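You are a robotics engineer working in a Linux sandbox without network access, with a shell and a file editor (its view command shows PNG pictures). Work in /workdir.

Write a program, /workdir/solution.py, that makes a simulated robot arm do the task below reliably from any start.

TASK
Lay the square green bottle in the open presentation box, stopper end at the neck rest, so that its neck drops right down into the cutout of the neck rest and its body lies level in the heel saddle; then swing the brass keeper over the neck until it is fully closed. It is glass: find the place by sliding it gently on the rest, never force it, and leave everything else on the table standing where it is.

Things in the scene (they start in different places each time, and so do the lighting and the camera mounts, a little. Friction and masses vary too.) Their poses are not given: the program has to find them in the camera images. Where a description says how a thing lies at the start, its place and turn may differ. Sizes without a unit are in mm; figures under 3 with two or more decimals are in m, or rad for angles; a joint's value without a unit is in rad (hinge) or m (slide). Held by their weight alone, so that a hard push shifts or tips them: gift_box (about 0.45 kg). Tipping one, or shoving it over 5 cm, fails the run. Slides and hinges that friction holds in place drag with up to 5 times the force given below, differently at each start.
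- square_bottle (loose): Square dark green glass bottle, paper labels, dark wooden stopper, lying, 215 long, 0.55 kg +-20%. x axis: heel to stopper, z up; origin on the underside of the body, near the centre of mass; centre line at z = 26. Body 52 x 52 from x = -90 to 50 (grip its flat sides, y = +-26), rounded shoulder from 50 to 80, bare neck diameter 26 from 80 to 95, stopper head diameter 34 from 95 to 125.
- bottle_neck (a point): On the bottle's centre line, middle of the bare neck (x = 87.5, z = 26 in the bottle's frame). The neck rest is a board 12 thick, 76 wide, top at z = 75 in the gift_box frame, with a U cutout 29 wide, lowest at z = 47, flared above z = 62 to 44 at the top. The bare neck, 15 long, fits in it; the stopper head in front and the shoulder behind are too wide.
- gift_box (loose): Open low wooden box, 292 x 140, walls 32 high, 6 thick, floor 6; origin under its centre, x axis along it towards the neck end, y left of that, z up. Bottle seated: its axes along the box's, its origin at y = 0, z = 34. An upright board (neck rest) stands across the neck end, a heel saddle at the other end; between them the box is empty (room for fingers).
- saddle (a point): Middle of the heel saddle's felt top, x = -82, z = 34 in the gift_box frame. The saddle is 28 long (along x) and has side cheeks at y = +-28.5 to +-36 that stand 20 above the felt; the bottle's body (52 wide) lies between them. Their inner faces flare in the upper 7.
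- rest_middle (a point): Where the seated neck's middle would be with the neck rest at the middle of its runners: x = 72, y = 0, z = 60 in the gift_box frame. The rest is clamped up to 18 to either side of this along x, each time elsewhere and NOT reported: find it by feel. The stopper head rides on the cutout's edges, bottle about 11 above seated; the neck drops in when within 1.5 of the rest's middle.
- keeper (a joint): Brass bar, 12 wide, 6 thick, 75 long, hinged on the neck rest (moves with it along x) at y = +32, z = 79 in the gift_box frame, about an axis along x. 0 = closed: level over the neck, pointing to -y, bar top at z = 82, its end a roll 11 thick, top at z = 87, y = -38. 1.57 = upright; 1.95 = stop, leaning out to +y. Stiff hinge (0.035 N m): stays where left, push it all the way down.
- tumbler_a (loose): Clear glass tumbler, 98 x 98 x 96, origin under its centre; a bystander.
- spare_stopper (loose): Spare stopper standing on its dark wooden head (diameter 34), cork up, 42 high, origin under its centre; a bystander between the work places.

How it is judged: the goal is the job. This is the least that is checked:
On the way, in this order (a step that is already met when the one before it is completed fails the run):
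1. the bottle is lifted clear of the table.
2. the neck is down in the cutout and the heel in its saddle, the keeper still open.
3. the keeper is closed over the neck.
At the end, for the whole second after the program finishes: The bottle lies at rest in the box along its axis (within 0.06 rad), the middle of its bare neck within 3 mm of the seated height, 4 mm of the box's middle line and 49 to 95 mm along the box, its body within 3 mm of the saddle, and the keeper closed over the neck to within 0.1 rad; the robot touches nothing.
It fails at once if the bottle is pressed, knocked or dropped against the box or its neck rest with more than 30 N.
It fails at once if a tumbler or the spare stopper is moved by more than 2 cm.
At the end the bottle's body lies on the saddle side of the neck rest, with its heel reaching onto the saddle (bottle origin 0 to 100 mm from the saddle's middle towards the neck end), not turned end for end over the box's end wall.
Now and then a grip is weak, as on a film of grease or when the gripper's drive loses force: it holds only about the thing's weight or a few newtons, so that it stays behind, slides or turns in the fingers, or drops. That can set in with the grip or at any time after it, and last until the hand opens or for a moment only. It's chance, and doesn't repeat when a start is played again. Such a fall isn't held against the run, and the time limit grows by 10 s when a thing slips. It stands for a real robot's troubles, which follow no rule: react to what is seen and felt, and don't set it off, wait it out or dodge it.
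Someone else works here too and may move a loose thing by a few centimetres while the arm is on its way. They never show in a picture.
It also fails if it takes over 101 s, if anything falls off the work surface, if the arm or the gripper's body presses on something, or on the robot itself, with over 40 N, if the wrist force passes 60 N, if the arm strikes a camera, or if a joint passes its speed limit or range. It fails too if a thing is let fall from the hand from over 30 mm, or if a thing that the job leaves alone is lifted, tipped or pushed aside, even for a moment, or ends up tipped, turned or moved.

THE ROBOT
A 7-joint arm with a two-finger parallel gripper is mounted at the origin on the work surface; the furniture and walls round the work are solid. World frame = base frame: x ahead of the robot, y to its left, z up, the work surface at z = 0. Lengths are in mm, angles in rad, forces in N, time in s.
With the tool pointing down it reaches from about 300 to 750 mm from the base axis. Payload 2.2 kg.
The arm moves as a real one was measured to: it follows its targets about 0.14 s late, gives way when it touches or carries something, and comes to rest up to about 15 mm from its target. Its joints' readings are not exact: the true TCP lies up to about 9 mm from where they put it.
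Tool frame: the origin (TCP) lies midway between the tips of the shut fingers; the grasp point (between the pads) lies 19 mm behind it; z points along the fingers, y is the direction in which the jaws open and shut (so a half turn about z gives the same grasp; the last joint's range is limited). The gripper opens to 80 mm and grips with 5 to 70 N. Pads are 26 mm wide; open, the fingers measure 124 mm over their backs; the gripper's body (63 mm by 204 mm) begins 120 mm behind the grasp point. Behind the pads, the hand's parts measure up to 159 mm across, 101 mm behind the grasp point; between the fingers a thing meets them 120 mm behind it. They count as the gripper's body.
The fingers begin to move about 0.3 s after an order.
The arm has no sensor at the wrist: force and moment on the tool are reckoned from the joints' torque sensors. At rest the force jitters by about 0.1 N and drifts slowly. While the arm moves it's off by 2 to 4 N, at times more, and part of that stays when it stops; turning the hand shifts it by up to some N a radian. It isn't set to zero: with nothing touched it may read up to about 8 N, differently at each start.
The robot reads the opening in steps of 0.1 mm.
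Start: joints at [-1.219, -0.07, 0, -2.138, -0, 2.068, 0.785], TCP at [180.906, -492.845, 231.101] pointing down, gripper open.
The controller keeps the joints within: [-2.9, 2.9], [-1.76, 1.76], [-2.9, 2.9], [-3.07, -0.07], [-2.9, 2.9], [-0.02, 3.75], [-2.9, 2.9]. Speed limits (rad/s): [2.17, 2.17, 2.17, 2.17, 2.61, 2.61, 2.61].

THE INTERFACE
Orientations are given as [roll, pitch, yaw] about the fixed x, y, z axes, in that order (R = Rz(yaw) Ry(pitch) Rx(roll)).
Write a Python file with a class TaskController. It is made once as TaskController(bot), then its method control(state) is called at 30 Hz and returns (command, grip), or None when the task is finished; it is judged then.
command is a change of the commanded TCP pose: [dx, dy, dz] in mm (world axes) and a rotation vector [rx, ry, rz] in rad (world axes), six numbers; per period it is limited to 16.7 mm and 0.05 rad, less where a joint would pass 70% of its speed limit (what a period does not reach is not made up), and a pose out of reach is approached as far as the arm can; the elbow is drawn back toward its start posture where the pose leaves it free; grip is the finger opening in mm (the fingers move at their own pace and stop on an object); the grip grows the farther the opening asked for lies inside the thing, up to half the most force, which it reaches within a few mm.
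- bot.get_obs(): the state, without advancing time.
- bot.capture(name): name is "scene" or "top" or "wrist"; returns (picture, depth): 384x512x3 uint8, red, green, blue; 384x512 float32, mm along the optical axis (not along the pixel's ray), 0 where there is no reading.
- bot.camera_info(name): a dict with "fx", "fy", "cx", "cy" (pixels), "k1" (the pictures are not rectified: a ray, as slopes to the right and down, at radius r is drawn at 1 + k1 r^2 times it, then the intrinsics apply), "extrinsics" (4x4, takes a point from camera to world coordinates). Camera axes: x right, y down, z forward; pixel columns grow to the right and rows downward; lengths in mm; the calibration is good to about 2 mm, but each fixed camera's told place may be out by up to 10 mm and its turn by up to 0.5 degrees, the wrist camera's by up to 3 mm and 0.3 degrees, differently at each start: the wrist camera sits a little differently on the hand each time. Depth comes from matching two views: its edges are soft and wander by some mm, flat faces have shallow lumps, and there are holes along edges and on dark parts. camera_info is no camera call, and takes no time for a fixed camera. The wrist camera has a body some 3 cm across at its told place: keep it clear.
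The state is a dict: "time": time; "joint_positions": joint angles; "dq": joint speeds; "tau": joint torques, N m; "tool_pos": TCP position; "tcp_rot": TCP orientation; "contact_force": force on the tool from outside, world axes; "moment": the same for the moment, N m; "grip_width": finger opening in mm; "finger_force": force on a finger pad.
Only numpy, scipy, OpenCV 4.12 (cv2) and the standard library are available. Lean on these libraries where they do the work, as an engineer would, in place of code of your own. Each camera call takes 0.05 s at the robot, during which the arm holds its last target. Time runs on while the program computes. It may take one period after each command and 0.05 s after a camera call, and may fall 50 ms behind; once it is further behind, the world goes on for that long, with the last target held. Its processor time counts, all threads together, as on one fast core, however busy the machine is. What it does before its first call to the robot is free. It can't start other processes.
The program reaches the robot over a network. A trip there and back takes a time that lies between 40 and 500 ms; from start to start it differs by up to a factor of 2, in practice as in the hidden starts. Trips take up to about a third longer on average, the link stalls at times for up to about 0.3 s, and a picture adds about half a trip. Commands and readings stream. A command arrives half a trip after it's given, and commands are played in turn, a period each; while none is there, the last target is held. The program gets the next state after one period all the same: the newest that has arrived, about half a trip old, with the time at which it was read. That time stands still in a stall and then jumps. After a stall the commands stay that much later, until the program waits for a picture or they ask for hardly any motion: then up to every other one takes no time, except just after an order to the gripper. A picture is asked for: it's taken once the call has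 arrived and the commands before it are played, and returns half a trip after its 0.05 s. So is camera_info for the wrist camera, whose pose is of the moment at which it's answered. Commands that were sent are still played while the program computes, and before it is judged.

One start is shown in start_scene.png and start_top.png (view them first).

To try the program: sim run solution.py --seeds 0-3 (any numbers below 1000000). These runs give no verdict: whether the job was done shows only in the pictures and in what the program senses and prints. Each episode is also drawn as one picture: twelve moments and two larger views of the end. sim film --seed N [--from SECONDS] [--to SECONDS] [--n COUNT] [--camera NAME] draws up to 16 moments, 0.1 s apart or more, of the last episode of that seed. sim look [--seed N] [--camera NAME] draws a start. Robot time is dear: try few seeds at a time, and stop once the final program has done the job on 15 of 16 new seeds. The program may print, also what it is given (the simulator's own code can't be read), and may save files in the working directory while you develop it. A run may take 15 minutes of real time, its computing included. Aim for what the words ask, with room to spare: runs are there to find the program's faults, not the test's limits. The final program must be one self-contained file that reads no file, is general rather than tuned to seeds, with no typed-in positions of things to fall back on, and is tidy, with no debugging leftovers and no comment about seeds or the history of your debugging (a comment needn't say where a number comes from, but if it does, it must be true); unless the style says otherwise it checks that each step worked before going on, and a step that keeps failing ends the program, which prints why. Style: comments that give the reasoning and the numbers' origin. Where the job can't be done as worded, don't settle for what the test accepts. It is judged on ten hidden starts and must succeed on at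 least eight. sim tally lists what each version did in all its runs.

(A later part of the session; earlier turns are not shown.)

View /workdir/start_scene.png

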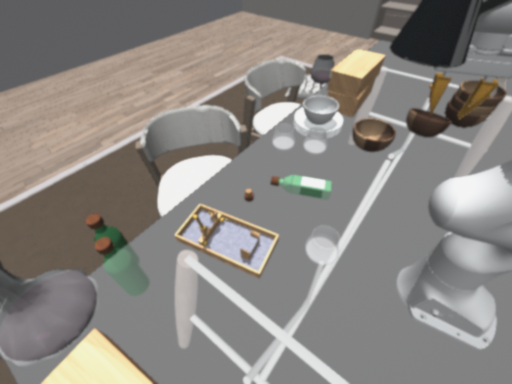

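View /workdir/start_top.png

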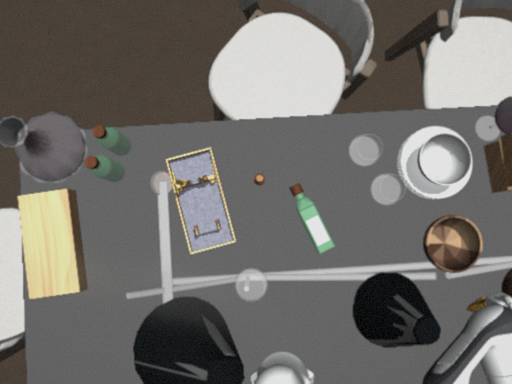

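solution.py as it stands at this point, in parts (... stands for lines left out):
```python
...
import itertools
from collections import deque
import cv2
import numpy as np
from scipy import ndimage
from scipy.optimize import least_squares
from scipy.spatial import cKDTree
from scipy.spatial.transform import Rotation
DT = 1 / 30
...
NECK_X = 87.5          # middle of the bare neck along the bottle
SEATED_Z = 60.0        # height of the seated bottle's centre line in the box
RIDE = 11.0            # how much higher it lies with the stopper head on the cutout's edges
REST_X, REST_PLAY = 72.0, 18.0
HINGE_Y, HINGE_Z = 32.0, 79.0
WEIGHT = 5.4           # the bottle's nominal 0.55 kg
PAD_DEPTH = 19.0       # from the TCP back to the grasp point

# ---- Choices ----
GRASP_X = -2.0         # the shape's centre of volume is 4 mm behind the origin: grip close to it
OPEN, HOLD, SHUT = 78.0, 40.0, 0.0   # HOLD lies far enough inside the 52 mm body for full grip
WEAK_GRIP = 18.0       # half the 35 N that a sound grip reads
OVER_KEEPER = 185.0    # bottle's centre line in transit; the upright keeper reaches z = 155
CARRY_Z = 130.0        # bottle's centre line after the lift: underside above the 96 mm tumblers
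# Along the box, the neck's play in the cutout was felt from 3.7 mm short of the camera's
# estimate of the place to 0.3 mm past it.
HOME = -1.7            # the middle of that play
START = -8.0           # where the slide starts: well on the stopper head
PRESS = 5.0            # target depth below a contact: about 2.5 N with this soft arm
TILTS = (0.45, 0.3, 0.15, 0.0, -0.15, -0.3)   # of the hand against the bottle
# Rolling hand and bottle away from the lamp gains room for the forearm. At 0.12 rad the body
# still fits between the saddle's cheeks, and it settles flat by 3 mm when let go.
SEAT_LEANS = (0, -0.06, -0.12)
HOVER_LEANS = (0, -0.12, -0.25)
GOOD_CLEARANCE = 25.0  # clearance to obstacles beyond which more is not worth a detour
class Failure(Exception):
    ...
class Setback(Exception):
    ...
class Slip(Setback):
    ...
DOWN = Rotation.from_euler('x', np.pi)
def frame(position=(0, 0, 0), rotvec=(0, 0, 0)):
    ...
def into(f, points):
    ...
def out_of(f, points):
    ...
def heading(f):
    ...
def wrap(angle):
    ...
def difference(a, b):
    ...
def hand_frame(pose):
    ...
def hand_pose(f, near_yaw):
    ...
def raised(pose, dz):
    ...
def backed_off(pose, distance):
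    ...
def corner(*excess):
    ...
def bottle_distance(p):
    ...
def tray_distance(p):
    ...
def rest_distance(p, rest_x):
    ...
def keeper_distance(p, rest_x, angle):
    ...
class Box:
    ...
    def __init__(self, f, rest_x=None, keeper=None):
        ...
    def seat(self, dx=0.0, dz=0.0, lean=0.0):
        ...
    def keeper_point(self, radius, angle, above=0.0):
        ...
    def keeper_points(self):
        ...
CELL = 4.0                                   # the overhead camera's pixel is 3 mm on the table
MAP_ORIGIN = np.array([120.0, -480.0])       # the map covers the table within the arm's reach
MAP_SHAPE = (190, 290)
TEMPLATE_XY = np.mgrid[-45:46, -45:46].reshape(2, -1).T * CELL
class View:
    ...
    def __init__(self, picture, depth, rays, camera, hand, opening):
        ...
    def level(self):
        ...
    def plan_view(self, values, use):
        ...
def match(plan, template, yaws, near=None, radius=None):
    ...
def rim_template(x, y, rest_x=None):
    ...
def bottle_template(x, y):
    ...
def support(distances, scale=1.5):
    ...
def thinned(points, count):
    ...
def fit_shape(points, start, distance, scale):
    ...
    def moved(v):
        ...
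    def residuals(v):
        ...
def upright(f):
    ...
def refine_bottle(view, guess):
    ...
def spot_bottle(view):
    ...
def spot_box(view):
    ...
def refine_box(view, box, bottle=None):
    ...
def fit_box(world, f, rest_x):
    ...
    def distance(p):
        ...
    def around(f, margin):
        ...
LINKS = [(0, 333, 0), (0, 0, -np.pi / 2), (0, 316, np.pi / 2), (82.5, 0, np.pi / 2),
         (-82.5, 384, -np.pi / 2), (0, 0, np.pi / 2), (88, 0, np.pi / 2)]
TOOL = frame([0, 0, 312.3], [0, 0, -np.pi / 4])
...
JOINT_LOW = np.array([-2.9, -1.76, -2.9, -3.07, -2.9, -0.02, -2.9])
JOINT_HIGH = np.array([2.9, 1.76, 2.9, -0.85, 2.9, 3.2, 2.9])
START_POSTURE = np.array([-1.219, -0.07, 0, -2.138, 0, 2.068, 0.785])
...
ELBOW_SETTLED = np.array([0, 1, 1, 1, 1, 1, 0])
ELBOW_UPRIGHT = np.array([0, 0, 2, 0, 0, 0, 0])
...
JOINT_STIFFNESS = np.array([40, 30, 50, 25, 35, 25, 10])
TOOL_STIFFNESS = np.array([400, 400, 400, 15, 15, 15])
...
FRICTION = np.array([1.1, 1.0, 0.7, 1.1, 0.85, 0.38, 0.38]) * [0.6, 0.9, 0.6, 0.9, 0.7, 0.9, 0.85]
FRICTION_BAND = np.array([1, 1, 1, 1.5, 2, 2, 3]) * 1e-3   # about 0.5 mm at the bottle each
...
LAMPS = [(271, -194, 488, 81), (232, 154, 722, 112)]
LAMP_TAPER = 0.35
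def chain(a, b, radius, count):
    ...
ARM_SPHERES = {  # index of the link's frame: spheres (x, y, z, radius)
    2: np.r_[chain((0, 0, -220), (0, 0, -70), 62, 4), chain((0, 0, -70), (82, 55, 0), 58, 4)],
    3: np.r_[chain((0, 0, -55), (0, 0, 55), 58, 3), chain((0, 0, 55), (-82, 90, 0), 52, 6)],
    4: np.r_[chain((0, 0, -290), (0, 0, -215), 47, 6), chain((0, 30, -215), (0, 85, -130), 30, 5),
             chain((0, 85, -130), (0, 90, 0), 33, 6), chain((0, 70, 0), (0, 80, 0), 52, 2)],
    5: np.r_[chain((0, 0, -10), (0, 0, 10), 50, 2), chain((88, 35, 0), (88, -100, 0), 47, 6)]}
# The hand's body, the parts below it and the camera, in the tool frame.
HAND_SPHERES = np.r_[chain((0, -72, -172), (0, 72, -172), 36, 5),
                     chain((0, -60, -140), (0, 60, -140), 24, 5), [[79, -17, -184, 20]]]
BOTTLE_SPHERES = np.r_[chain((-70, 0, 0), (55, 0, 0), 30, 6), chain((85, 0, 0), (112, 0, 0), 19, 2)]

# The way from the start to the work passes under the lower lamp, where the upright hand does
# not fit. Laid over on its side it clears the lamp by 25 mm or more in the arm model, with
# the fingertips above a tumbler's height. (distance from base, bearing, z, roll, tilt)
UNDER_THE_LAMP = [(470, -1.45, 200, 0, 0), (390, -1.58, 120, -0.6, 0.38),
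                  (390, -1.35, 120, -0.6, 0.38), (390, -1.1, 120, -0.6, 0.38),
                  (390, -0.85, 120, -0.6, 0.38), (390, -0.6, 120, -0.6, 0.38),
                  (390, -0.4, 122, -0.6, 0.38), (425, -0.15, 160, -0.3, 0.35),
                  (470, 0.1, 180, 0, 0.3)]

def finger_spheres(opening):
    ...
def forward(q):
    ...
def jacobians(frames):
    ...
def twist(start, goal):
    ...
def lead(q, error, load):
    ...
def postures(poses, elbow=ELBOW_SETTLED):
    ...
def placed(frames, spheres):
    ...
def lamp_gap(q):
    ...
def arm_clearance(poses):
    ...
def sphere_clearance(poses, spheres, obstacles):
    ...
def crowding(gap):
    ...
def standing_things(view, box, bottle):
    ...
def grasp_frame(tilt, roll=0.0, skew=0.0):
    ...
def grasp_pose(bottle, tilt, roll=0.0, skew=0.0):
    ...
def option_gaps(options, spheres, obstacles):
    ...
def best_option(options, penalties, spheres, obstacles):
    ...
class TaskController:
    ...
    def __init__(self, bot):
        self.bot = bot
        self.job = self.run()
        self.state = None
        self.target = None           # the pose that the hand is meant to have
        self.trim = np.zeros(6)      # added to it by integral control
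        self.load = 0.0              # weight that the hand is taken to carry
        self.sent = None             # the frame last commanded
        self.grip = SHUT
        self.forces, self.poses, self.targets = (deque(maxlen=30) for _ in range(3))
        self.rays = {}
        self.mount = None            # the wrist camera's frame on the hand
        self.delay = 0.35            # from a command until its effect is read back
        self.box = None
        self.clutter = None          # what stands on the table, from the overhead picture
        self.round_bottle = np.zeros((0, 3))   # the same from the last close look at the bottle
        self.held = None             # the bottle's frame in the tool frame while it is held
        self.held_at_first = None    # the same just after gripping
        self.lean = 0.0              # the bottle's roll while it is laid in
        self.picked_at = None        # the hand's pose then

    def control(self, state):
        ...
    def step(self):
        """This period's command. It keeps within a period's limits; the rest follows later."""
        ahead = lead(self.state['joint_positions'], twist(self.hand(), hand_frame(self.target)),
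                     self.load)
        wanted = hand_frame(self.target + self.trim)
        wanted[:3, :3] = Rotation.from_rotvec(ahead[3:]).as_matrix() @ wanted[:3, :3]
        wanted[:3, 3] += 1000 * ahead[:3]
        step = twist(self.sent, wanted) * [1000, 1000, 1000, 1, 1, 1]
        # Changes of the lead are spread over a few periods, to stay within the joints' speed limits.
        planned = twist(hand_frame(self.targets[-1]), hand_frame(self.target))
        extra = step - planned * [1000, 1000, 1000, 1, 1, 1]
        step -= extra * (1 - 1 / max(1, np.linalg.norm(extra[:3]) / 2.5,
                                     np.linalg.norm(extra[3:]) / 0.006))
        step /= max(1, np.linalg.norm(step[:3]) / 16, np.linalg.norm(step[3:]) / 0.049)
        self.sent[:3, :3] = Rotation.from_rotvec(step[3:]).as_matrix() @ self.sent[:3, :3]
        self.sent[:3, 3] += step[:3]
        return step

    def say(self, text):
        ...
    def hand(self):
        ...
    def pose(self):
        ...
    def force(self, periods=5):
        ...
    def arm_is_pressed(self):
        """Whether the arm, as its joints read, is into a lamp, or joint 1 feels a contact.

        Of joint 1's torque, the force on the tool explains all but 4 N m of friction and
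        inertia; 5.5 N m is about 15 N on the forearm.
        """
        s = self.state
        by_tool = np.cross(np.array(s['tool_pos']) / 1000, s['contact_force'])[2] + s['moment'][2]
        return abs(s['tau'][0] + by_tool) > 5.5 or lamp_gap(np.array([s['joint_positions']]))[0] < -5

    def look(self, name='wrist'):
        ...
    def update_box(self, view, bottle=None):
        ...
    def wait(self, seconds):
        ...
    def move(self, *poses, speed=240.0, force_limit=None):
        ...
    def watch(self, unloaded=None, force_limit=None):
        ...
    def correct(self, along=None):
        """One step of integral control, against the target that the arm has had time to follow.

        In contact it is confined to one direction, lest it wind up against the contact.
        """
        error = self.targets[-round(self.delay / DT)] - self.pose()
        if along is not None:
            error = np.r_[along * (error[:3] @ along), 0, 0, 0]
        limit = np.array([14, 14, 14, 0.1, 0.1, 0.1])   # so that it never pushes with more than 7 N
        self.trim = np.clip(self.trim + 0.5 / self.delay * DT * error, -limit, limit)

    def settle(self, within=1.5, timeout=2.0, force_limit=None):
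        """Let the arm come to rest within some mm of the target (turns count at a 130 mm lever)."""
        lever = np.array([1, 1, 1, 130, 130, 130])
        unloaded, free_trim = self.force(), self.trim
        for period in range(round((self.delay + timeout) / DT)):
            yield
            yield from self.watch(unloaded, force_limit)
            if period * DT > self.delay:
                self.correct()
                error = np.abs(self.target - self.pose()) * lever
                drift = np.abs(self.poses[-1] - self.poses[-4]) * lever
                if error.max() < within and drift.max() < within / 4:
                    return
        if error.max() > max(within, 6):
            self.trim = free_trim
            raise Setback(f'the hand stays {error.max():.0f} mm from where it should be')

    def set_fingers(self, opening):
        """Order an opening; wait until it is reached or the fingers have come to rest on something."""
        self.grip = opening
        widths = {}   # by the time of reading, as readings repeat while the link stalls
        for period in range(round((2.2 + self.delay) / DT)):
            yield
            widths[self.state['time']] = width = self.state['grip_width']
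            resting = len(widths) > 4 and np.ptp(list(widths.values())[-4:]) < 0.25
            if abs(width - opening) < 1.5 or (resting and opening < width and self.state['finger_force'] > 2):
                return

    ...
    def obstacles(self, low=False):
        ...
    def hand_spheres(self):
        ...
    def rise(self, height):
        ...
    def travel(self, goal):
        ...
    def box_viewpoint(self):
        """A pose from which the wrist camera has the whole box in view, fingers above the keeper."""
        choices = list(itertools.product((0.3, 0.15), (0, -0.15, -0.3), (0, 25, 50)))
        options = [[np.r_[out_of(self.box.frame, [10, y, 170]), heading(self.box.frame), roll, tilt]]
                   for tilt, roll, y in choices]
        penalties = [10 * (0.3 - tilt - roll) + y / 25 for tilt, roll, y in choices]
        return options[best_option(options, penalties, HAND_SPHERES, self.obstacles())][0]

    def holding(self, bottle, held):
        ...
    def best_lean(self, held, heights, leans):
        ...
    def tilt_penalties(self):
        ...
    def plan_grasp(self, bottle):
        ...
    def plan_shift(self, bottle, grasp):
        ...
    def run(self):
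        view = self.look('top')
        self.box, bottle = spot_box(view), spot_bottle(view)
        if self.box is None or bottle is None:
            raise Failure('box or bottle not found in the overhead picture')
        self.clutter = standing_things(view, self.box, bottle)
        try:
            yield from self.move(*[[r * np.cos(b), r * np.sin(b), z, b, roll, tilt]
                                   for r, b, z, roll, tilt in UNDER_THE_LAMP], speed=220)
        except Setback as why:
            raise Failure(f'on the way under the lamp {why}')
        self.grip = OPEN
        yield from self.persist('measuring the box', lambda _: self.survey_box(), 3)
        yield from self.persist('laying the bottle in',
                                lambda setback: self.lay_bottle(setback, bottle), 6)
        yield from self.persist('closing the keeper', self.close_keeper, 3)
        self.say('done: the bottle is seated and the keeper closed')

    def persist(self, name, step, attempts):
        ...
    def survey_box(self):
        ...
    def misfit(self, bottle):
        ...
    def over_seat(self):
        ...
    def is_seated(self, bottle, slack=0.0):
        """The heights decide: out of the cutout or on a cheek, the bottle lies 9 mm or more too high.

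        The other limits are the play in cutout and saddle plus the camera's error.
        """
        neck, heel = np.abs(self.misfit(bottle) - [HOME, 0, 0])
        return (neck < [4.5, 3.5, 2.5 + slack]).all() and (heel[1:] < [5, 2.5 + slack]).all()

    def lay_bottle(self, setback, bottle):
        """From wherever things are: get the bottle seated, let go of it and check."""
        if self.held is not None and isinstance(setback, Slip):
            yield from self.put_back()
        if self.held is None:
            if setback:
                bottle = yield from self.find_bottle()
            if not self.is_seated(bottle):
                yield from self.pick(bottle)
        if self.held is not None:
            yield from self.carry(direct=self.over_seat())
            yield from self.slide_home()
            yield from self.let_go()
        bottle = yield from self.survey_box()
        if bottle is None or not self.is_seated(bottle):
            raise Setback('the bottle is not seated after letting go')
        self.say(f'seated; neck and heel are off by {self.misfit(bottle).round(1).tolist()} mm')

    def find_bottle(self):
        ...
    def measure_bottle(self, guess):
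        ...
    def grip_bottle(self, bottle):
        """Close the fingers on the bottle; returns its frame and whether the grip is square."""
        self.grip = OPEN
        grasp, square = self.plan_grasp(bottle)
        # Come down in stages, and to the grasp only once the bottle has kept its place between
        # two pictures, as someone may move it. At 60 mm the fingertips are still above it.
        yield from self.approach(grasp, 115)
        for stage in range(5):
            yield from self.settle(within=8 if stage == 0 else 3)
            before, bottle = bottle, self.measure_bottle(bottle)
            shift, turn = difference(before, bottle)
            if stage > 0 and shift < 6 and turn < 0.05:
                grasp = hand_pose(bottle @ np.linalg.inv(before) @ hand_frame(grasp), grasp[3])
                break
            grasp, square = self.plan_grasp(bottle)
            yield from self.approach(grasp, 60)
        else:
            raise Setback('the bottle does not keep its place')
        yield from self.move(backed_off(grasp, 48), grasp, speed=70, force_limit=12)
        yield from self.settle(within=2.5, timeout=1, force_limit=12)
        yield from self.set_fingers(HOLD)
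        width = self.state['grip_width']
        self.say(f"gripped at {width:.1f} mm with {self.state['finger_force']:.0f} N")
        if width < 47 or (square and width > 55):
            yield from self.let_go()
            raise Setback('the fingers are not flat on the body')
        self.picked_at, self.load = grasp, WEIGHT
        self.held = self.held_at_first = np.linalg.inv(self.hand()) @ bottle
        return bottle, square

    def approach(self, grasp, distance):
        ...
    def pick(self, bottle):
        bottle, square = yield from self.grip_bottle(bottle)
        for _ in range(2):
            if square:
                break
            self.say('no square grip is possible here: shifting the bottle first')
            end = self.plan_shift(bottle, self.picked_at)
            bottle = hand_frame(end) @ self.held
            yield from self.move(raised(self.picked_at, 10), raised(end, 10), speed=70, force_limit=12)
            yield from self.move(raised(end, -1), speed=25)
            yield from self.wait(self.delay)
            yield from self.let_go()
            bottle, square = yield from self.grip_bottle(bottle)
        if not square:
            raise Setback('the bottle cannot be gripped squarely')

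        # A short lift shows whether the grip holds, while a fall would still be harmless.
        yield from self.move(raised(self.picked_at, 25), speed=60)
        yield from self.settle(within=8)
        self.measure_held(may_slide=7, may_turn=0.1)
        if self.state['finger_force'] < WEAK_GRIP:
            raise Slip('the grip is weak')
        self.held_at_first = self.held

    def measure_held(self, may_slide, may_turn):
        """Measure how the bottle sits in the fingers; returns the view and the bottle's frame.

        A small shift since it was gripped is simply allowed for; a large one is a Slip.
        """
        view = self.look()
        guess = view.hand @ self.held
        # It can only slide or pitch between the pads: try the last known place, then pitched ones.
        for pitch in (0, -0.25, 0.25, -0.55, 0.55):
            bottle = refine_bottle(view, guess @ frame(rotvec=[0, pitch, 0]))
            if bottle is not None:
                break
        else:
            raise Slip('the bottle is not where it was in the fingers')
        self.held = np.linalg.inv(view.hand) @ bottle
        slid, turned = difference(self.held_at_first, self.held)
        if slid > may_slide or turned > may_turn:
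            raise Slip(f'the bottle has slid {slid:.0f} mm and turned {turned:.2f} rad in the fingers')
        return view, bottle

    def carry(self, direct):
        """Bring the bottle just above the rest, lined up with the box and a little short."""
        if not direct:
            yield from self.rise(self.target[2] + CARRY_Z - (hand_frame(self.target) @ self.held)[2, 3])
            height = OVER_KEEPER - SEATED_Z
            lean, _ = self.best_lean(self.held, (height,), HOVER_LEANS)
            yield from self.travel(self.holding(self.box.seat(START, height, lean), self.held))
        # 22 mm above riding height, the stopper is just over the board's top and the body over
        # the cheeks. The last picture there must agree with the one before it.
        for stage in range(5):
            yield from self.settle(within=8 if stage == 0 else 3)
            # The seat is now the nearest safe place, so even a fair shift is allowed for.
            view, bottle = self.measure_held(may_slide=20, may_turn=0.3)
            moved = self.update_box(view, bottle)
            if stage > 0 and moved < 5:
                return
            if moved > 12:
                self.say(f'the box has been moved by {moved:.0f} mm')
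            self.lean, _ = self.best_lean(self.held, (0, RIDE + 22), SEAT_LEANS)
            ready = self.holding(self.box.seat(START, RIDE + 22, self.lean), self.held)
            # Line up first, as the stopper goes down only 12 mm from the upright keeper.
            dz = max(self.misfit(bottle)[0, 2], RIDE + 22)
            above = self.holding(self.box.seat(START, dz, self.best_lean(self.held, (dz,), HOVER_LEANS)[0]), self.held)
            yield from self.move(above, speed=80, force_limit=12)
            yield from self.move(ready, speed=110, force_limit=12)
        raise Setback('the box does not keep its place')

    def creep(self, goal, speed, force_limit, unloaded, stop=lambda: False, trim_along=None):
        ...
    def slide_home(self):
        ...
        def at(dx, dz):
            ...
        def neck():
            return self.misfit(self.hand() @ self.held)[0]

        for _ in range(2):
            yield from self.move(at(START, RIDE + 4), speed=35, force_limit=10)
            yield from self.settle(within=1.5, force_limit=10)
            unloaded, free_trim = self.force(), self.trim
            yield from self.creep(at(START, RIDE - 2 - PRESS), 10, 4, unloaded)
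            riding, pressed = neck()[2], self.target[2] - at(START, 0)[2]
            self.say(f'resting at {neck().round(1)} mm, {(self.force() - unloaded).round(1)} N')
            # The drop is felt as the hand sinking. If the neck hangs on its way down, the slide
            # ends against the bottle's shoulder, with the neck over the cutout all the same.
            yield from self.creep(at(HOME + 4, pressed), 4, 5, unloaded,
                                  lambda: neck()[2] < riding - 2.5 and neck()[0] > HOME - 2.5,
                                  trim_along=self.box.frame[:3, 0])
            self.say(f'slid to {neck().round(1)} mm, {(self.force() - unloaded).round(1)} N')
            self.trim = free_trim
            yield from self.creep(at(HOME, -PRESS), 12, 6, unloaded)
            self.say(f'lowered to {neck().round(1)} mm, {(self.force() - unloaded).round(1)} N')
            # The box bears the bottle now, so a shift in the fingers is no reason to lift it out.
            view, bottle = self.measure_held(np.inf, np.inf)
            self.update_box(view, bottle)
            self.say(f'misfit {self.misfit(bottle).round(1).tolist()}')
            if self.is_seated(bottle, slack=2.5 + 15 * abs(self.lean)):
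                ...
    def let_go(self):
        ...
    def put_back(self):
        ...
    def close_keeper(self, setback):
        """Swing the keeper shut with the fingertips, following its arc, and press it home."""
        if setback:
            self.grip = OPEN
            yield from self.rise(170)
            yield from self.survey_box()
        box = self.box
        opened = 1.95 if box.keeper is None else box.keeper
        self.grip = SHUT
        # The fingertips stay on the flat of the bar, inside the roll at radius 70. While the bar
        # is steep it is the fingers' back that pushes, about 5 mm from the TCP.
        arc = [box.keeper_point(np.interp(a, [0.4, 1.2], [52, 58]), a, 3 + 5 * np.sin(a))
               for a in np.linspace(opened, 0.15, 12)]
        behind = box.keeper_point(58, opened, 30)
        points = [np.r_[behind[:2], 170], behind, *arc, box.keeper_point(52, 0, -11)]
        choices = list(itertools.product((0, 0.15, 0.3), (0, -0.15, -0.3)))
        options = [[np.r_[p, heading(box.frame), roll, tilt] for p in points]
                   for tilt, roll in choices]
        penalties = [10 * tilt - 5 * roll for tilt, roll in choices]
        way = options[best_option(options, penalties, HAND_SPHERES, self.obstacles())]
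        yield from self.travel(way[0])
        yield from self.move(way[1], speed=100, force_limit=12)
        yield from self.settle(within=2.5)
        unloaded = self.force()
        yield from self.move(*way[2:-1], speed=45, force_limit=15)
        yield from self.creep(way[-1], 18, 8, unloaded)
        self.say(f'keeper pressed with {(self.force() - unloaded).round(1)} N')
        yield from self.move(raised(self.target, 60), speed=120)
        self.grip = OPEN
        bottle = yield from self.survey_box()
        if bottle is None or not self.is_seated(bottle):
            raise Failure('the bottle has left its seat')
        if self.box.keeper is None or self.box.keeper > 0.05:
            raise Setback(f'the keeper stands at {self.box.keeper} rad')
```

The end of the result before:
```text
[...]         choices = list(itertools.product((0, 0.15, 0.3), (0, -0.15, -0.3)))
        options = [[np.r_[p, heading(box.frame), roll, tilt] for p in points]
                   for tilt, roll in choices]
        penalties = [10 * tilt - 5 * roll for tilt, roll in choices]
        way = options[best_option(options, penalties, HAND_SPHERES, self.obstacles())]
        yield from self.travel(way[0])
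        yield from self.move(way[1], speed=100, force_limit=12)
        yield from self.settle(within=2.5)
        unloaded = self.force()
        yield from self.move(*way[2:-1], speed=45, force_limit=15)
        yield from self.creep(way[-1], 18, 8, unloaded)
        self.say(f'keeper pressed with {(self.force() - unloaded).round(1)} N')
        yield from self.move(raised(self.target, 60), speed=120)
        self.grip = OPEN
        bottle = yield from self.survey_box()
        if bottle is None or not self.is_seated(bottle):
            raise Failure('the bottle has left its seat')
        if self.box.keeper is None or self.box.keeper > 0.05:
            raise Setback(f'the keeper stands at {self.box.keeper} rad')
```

```bash
cd /workdir && cp solution.py sol_pre_tidy.py && cat ed.py && cat > e9.py <<'EOF'
s = open('solution.py').read()
def rep(a, b):
    global s
    assert s.count(a) == 1, (s.count(a), a)
    s = s.replace(a, b)
rep("""# not fit. Laid over on its side it clears the lamp by 25 mm or more in the arm model, with
# the fingertips above a tumbler's height. (distance from base, bearing, z, roll, tilt)""",
"""# not fit. Laid over on its side it clears the lamp by about 20 mm in the arm model, with the
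# fingertips above a tumbler's height. (distance from base, bearing, z, roll, tilt)""")
rep("""# Along the box, the neck's play in the cutout was felt from 3.7 mm short of the camera's
# estimate of the place to 0.3 mm past it.""",
"""# Along the box, the neck's play in the cutout was measured by feel: it runs from about 3.7 mm
# short of the camera's estimate of the place to about 0.3 mm past it.""")
rep("""        self.lean = 0.0              # the bottle's roll while it is laid in
        self.picked_at = None        # the hand's pose then
""", """        self.picked_at = None        # the hand's pose then
        self.lean = 0.0              # the bottle's roll while it is laid in
""")
rep("""        # Changes of the lead are spread over a few periods, to stay within the joints' speed limits.""",
    """        # Changes of the lead are spread over a few periods, to keep the joints' speeds low.""")
rep("""        return abs(s['tau'][0] + by_tool) > 5.5 or lamp_gap(np.array([s['joint_positions']]))[0] < -5
""", """        gap = lamp_gap(np.array([s['joint_positions']]))[0]
        return gap < -5 or abs(s['tau'][0] + by_tool) > 5.5
""")
rep("""        limit = np.array([14, 14, 14, 0.1, 0.1, 0.1])   # so that it never pushes with more than 7 N""",
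    """        limit = np.array([14, 14, 14, 0.1, 0.1, 0.1])   # about 7 N along each axis""")
rep('''"""Let the arm come to rest within some mm of the target (turns count at a 130 mm lever)."""''',
    '''"""Let the arm come to rest within some mm of the target; turns count at a 130 mm lever."""''')
rep('''"""Order an opening; wait until it is reached or the fingers have come to rest on something."""''',
    '''"""Order an opening; wait until it is reached or the fingers rest on something."""''')
rep("for period in range(round((2.2 + self.delay) / DT)):", "for _ in range(round((2.2 + self.delay) / DT)):")
rep("""            if abs(width - opening) < 1.5 or (resting and opening < width and self.state['finger_force'] > 2):
""", """            gripping = resting and opening < width and self.state['finger_force'] > 2
            if gripping or abs(width - opening) < 1.5:
""")
rep('''        """A pose from which the wrist camera has the whole box in view, fingers above the keeper."""
        choices = list(itertools.product((0.3, 0.15), (0, -0.15, -0.3), (0, 25, 50)))
        options = [[np.r_[out_of(self.box.frame, [10, y, 170]), heading(self.box.frame), roll, tilt]]
''', '''        """A pose with the whole box in the wrist camera's view and the fingers above the keeper."""
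        choices = list(itertools.product((0.3, 0.15), (0, -0.15, -0.3), (0, 25, 50)))
        yaw = heading(self.box.frame)
        options = [[np.r_[out_of(self.box.frame, [10, y, 170]), yaw, roll, tilt]]
''')
rep('''        """The heights decide: out of the cutout or on a cheek, the bottle lies 9 mm or more too high.

        The other limits are the play in cutout and saddle plus the camera's error.
''', '''        """Whether the neck is down in the cutout and the heel on the saddle.

        The heights decide: out of the cutout or on a cheek, the bottle lies 9 mm or more too
        high. The other limits are the play in cutout and saddle plus the camera's error.
''')
rep("""            yield from self.carry(direct=self.over_seat())""", """            yield from self.carry()""")
rep("""        self.say(f'seated; neck and heel are off by {self.misfit(bottle).round(1).tolist()} mm')
""", """        self.say('the bottle is seated')
""")
rep("""        self.say(f"gripped at {width:.1f} mm with {self.state['finger_force']:.0f} N")
""", "")
rep("""            yield from self.move(raised(self.picked_at, 10), raised(end, 10), speed=70, force_limit=12)
""", """            yield from self.move(raised(self.picked_at, 10), raised(end, 10), speed=70,
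                                 force_limit=12)
""")
rep("""        self.held_at_first = self.held

    def measure_held""", """        self.held_at_first = self.held
        self.say('the bottle is lifted')

    def measure_held""")
rep("""            raise Slip(f'the bottle has slid {slid:.0f} mm and turned {turned:.2f} rad in the fingers')""",
    """            raise Slip(f'the bottle has slid {slid:.0f} mm and {turned:.2f} rad in the fingers')""")
rep("""    def carry(self, direct):""", """    def carry(self):""")
rep("""        if not direct:
            yield from self.rise(self.target[2] + CARRY_Z - (hand_frame(self.target) @ self.held)[2, 3])
""", """        if not self.over_seat():
            bottle_z = (hand_frame(self.target) @ self.held)[2, 3]
            yield from self.rise(self.target[2] + CARRY_Z - bottle_z)
""")
rep("""            above = self.holding(self.box.seat(START, dz, self.best_lean(self.held, (dz,), HOVER_LEANS)[0]), self.held)
""", """            lean, _ = self.best_lean(self.held, (dz,), HOVER_LEANS)
            above = self.holding(self.box.seat(START, dz, lean), self.held)
""")
rep("""            self.say(f'resting at {neck().round(1)} mm, {(self.force() - unloaded).round(1)} N')
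""", "")
rep("""            self.say(f'slid to {neck().round(1)} mm, {(self.force() - unloaded).round(1)} N')
""", "")
rep("""            self.say(f'lowered to {neck().round(1)} mm, {(self.force() - unloaded).round(1)} N')
""", "")
rep("""            self.say(f'misfit {self.misfit(bottle).round(1).tolist()}')
""", "")
rep("""        self.say(f'keeper pressed with {(self.force() - unloaded).round(1)} N')
""", "")
rep("""        if self.box.keeper is None or self.box.keeper > 0.05:
            raise Setback(f'the keeper stands at {self.box.keeper} rad')""",
"""        if self.box.keeper is None or self.box.keeper > 0.05:   # half of what the task allows
            raise Setback('the keeper is not seen fully closed')""")
rep("""            raise Failure(f'on the way under the lamp {why}')""", """            raise Failure(f'on the way under the lamp {why}') from why""")
open('solution.py', 'w').write(s)
EOF
python3 e9.py && awk 'length>100{print FILENAME": "FNR": "length}' solution.py; cat mkdev.py; cat st.py; cat x2.py
```

```text
import re
s=open('solution.py').read()
def rep(a,b,cnt=1):
    global s
    assert s.count(a)>=1,a
    s=s.replace(a,b) if cnt==0 else s.replace(a,b,cnt)
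def between(a,b,new):
    global s
    i=s.index(a);j=s.index(b,i);s=s[:i]+new+s[j:]
def save(): open('solution.py','w').write(s)
import sys
s=open('solution.py').read()
s+='''

import pickle, time as _t
_Base=TaskController
class TaskController(_Base):
    def __init__(s,bot):
        super().__init__(bot); s.log=[]; s.pics=[]; s.said=[]
        class B:
            def capture(_,n):
                r=bot.capture(n); s.pics.append([n,r[0],r[1],bot.get_obs()]); return r
            def __getattr__(_,k): return getattr(bot,k)
        s.bot=B()
    def say(s,t):
        super().say(t); s.said.append((s.state['time'],t))
    def look(s,name='wrist'):
        v=super().look(name); s.pics[-1]+= [s.mount if name=='wrist' else s.bot.camera_info(name), None if s.box is None else (s.box.frame,s.box.rest_x,s.box.keeper), s.held]; return v
    def control(s,st):
        try: r=super().control(st)
        except Exception:
            import traceback; print(traceback.format_exc()); r=None
        s.log.append((st,s.target.copy(),s.trim.copy(),None if s.box is None else (s.box.frame,s.box.rest_x,s.box.keeper),s.held))
        if r is None:
            n=f'/workdir/d/r{int(_t.time()*100)%10**7}.pkl'; print(n)
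            pickle.dump(dict(log=s.log,pics=s.pics,rays=s.rays,said=s.said),open(n,'wb'))
        return r
'''
if len(sys.argv)>1: s+=open(sys.argv[1]).read()
open('dev.py','w').write(s)
from t0 import *
import sys,solution
for f in sys.argv[1:]:
    D=pickle.load(open(f,'rb'));L=D['log']
    q=np.array([l[0]['joint_positions'] for l in L]);t=np.array([l[0]['time'] for l in L])

    g=solution.lamp_gap(q)
    r=np.array([s['tau'][0]+np.cross(s['tool_pos']/1000,s['contact_force'])[2]+s['moment'][2] for s,*_ in L])
    B=[l[3] for l in L if l[3] is not None and l[3][1] is not None]
    b0,b1=B[0],B[-1]
    print(f,'gap %.0f@%.0f pass %.0f'%(g.min(),t[g.argmin()],g[t<7].min()),'res %.1f@%.0f'%(abs(r).max(),t[abs(r).argmax()]),'q4 %.2f q6 %.2f q7 %.2f'%(q[:,3].min(),q[:,5].max(),abs(q[:,6]).max()),'box',sh(b0[0])[[0,1,5]].round(2),'moved',(sh(b1[0])-sh(b0[0]))[[0,1,5]].round(2),'rest %.1f %.1f'%(b0[1],b1[1]),'keeper',np.round(b0[2] or 9,2),np.round(b1[2] or 9,3),'trim',abs(np.array([l[2] for l in L])[:,:3]).max().round())

class TaskController(TaskController):
    def control(s,st):
        r=super().control(st)
        s.k=getattr(s,'k',0)+1
        if s.k%3==0:
            if not hasattr(s,'fh'): s.fh=open(f'/workdir/d/live{int(_t.time()*100)%10**7}.pkl','wb',buffering=0)
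            s.fh.write(pickle.dumps(s.log[-1]))
        return r
```

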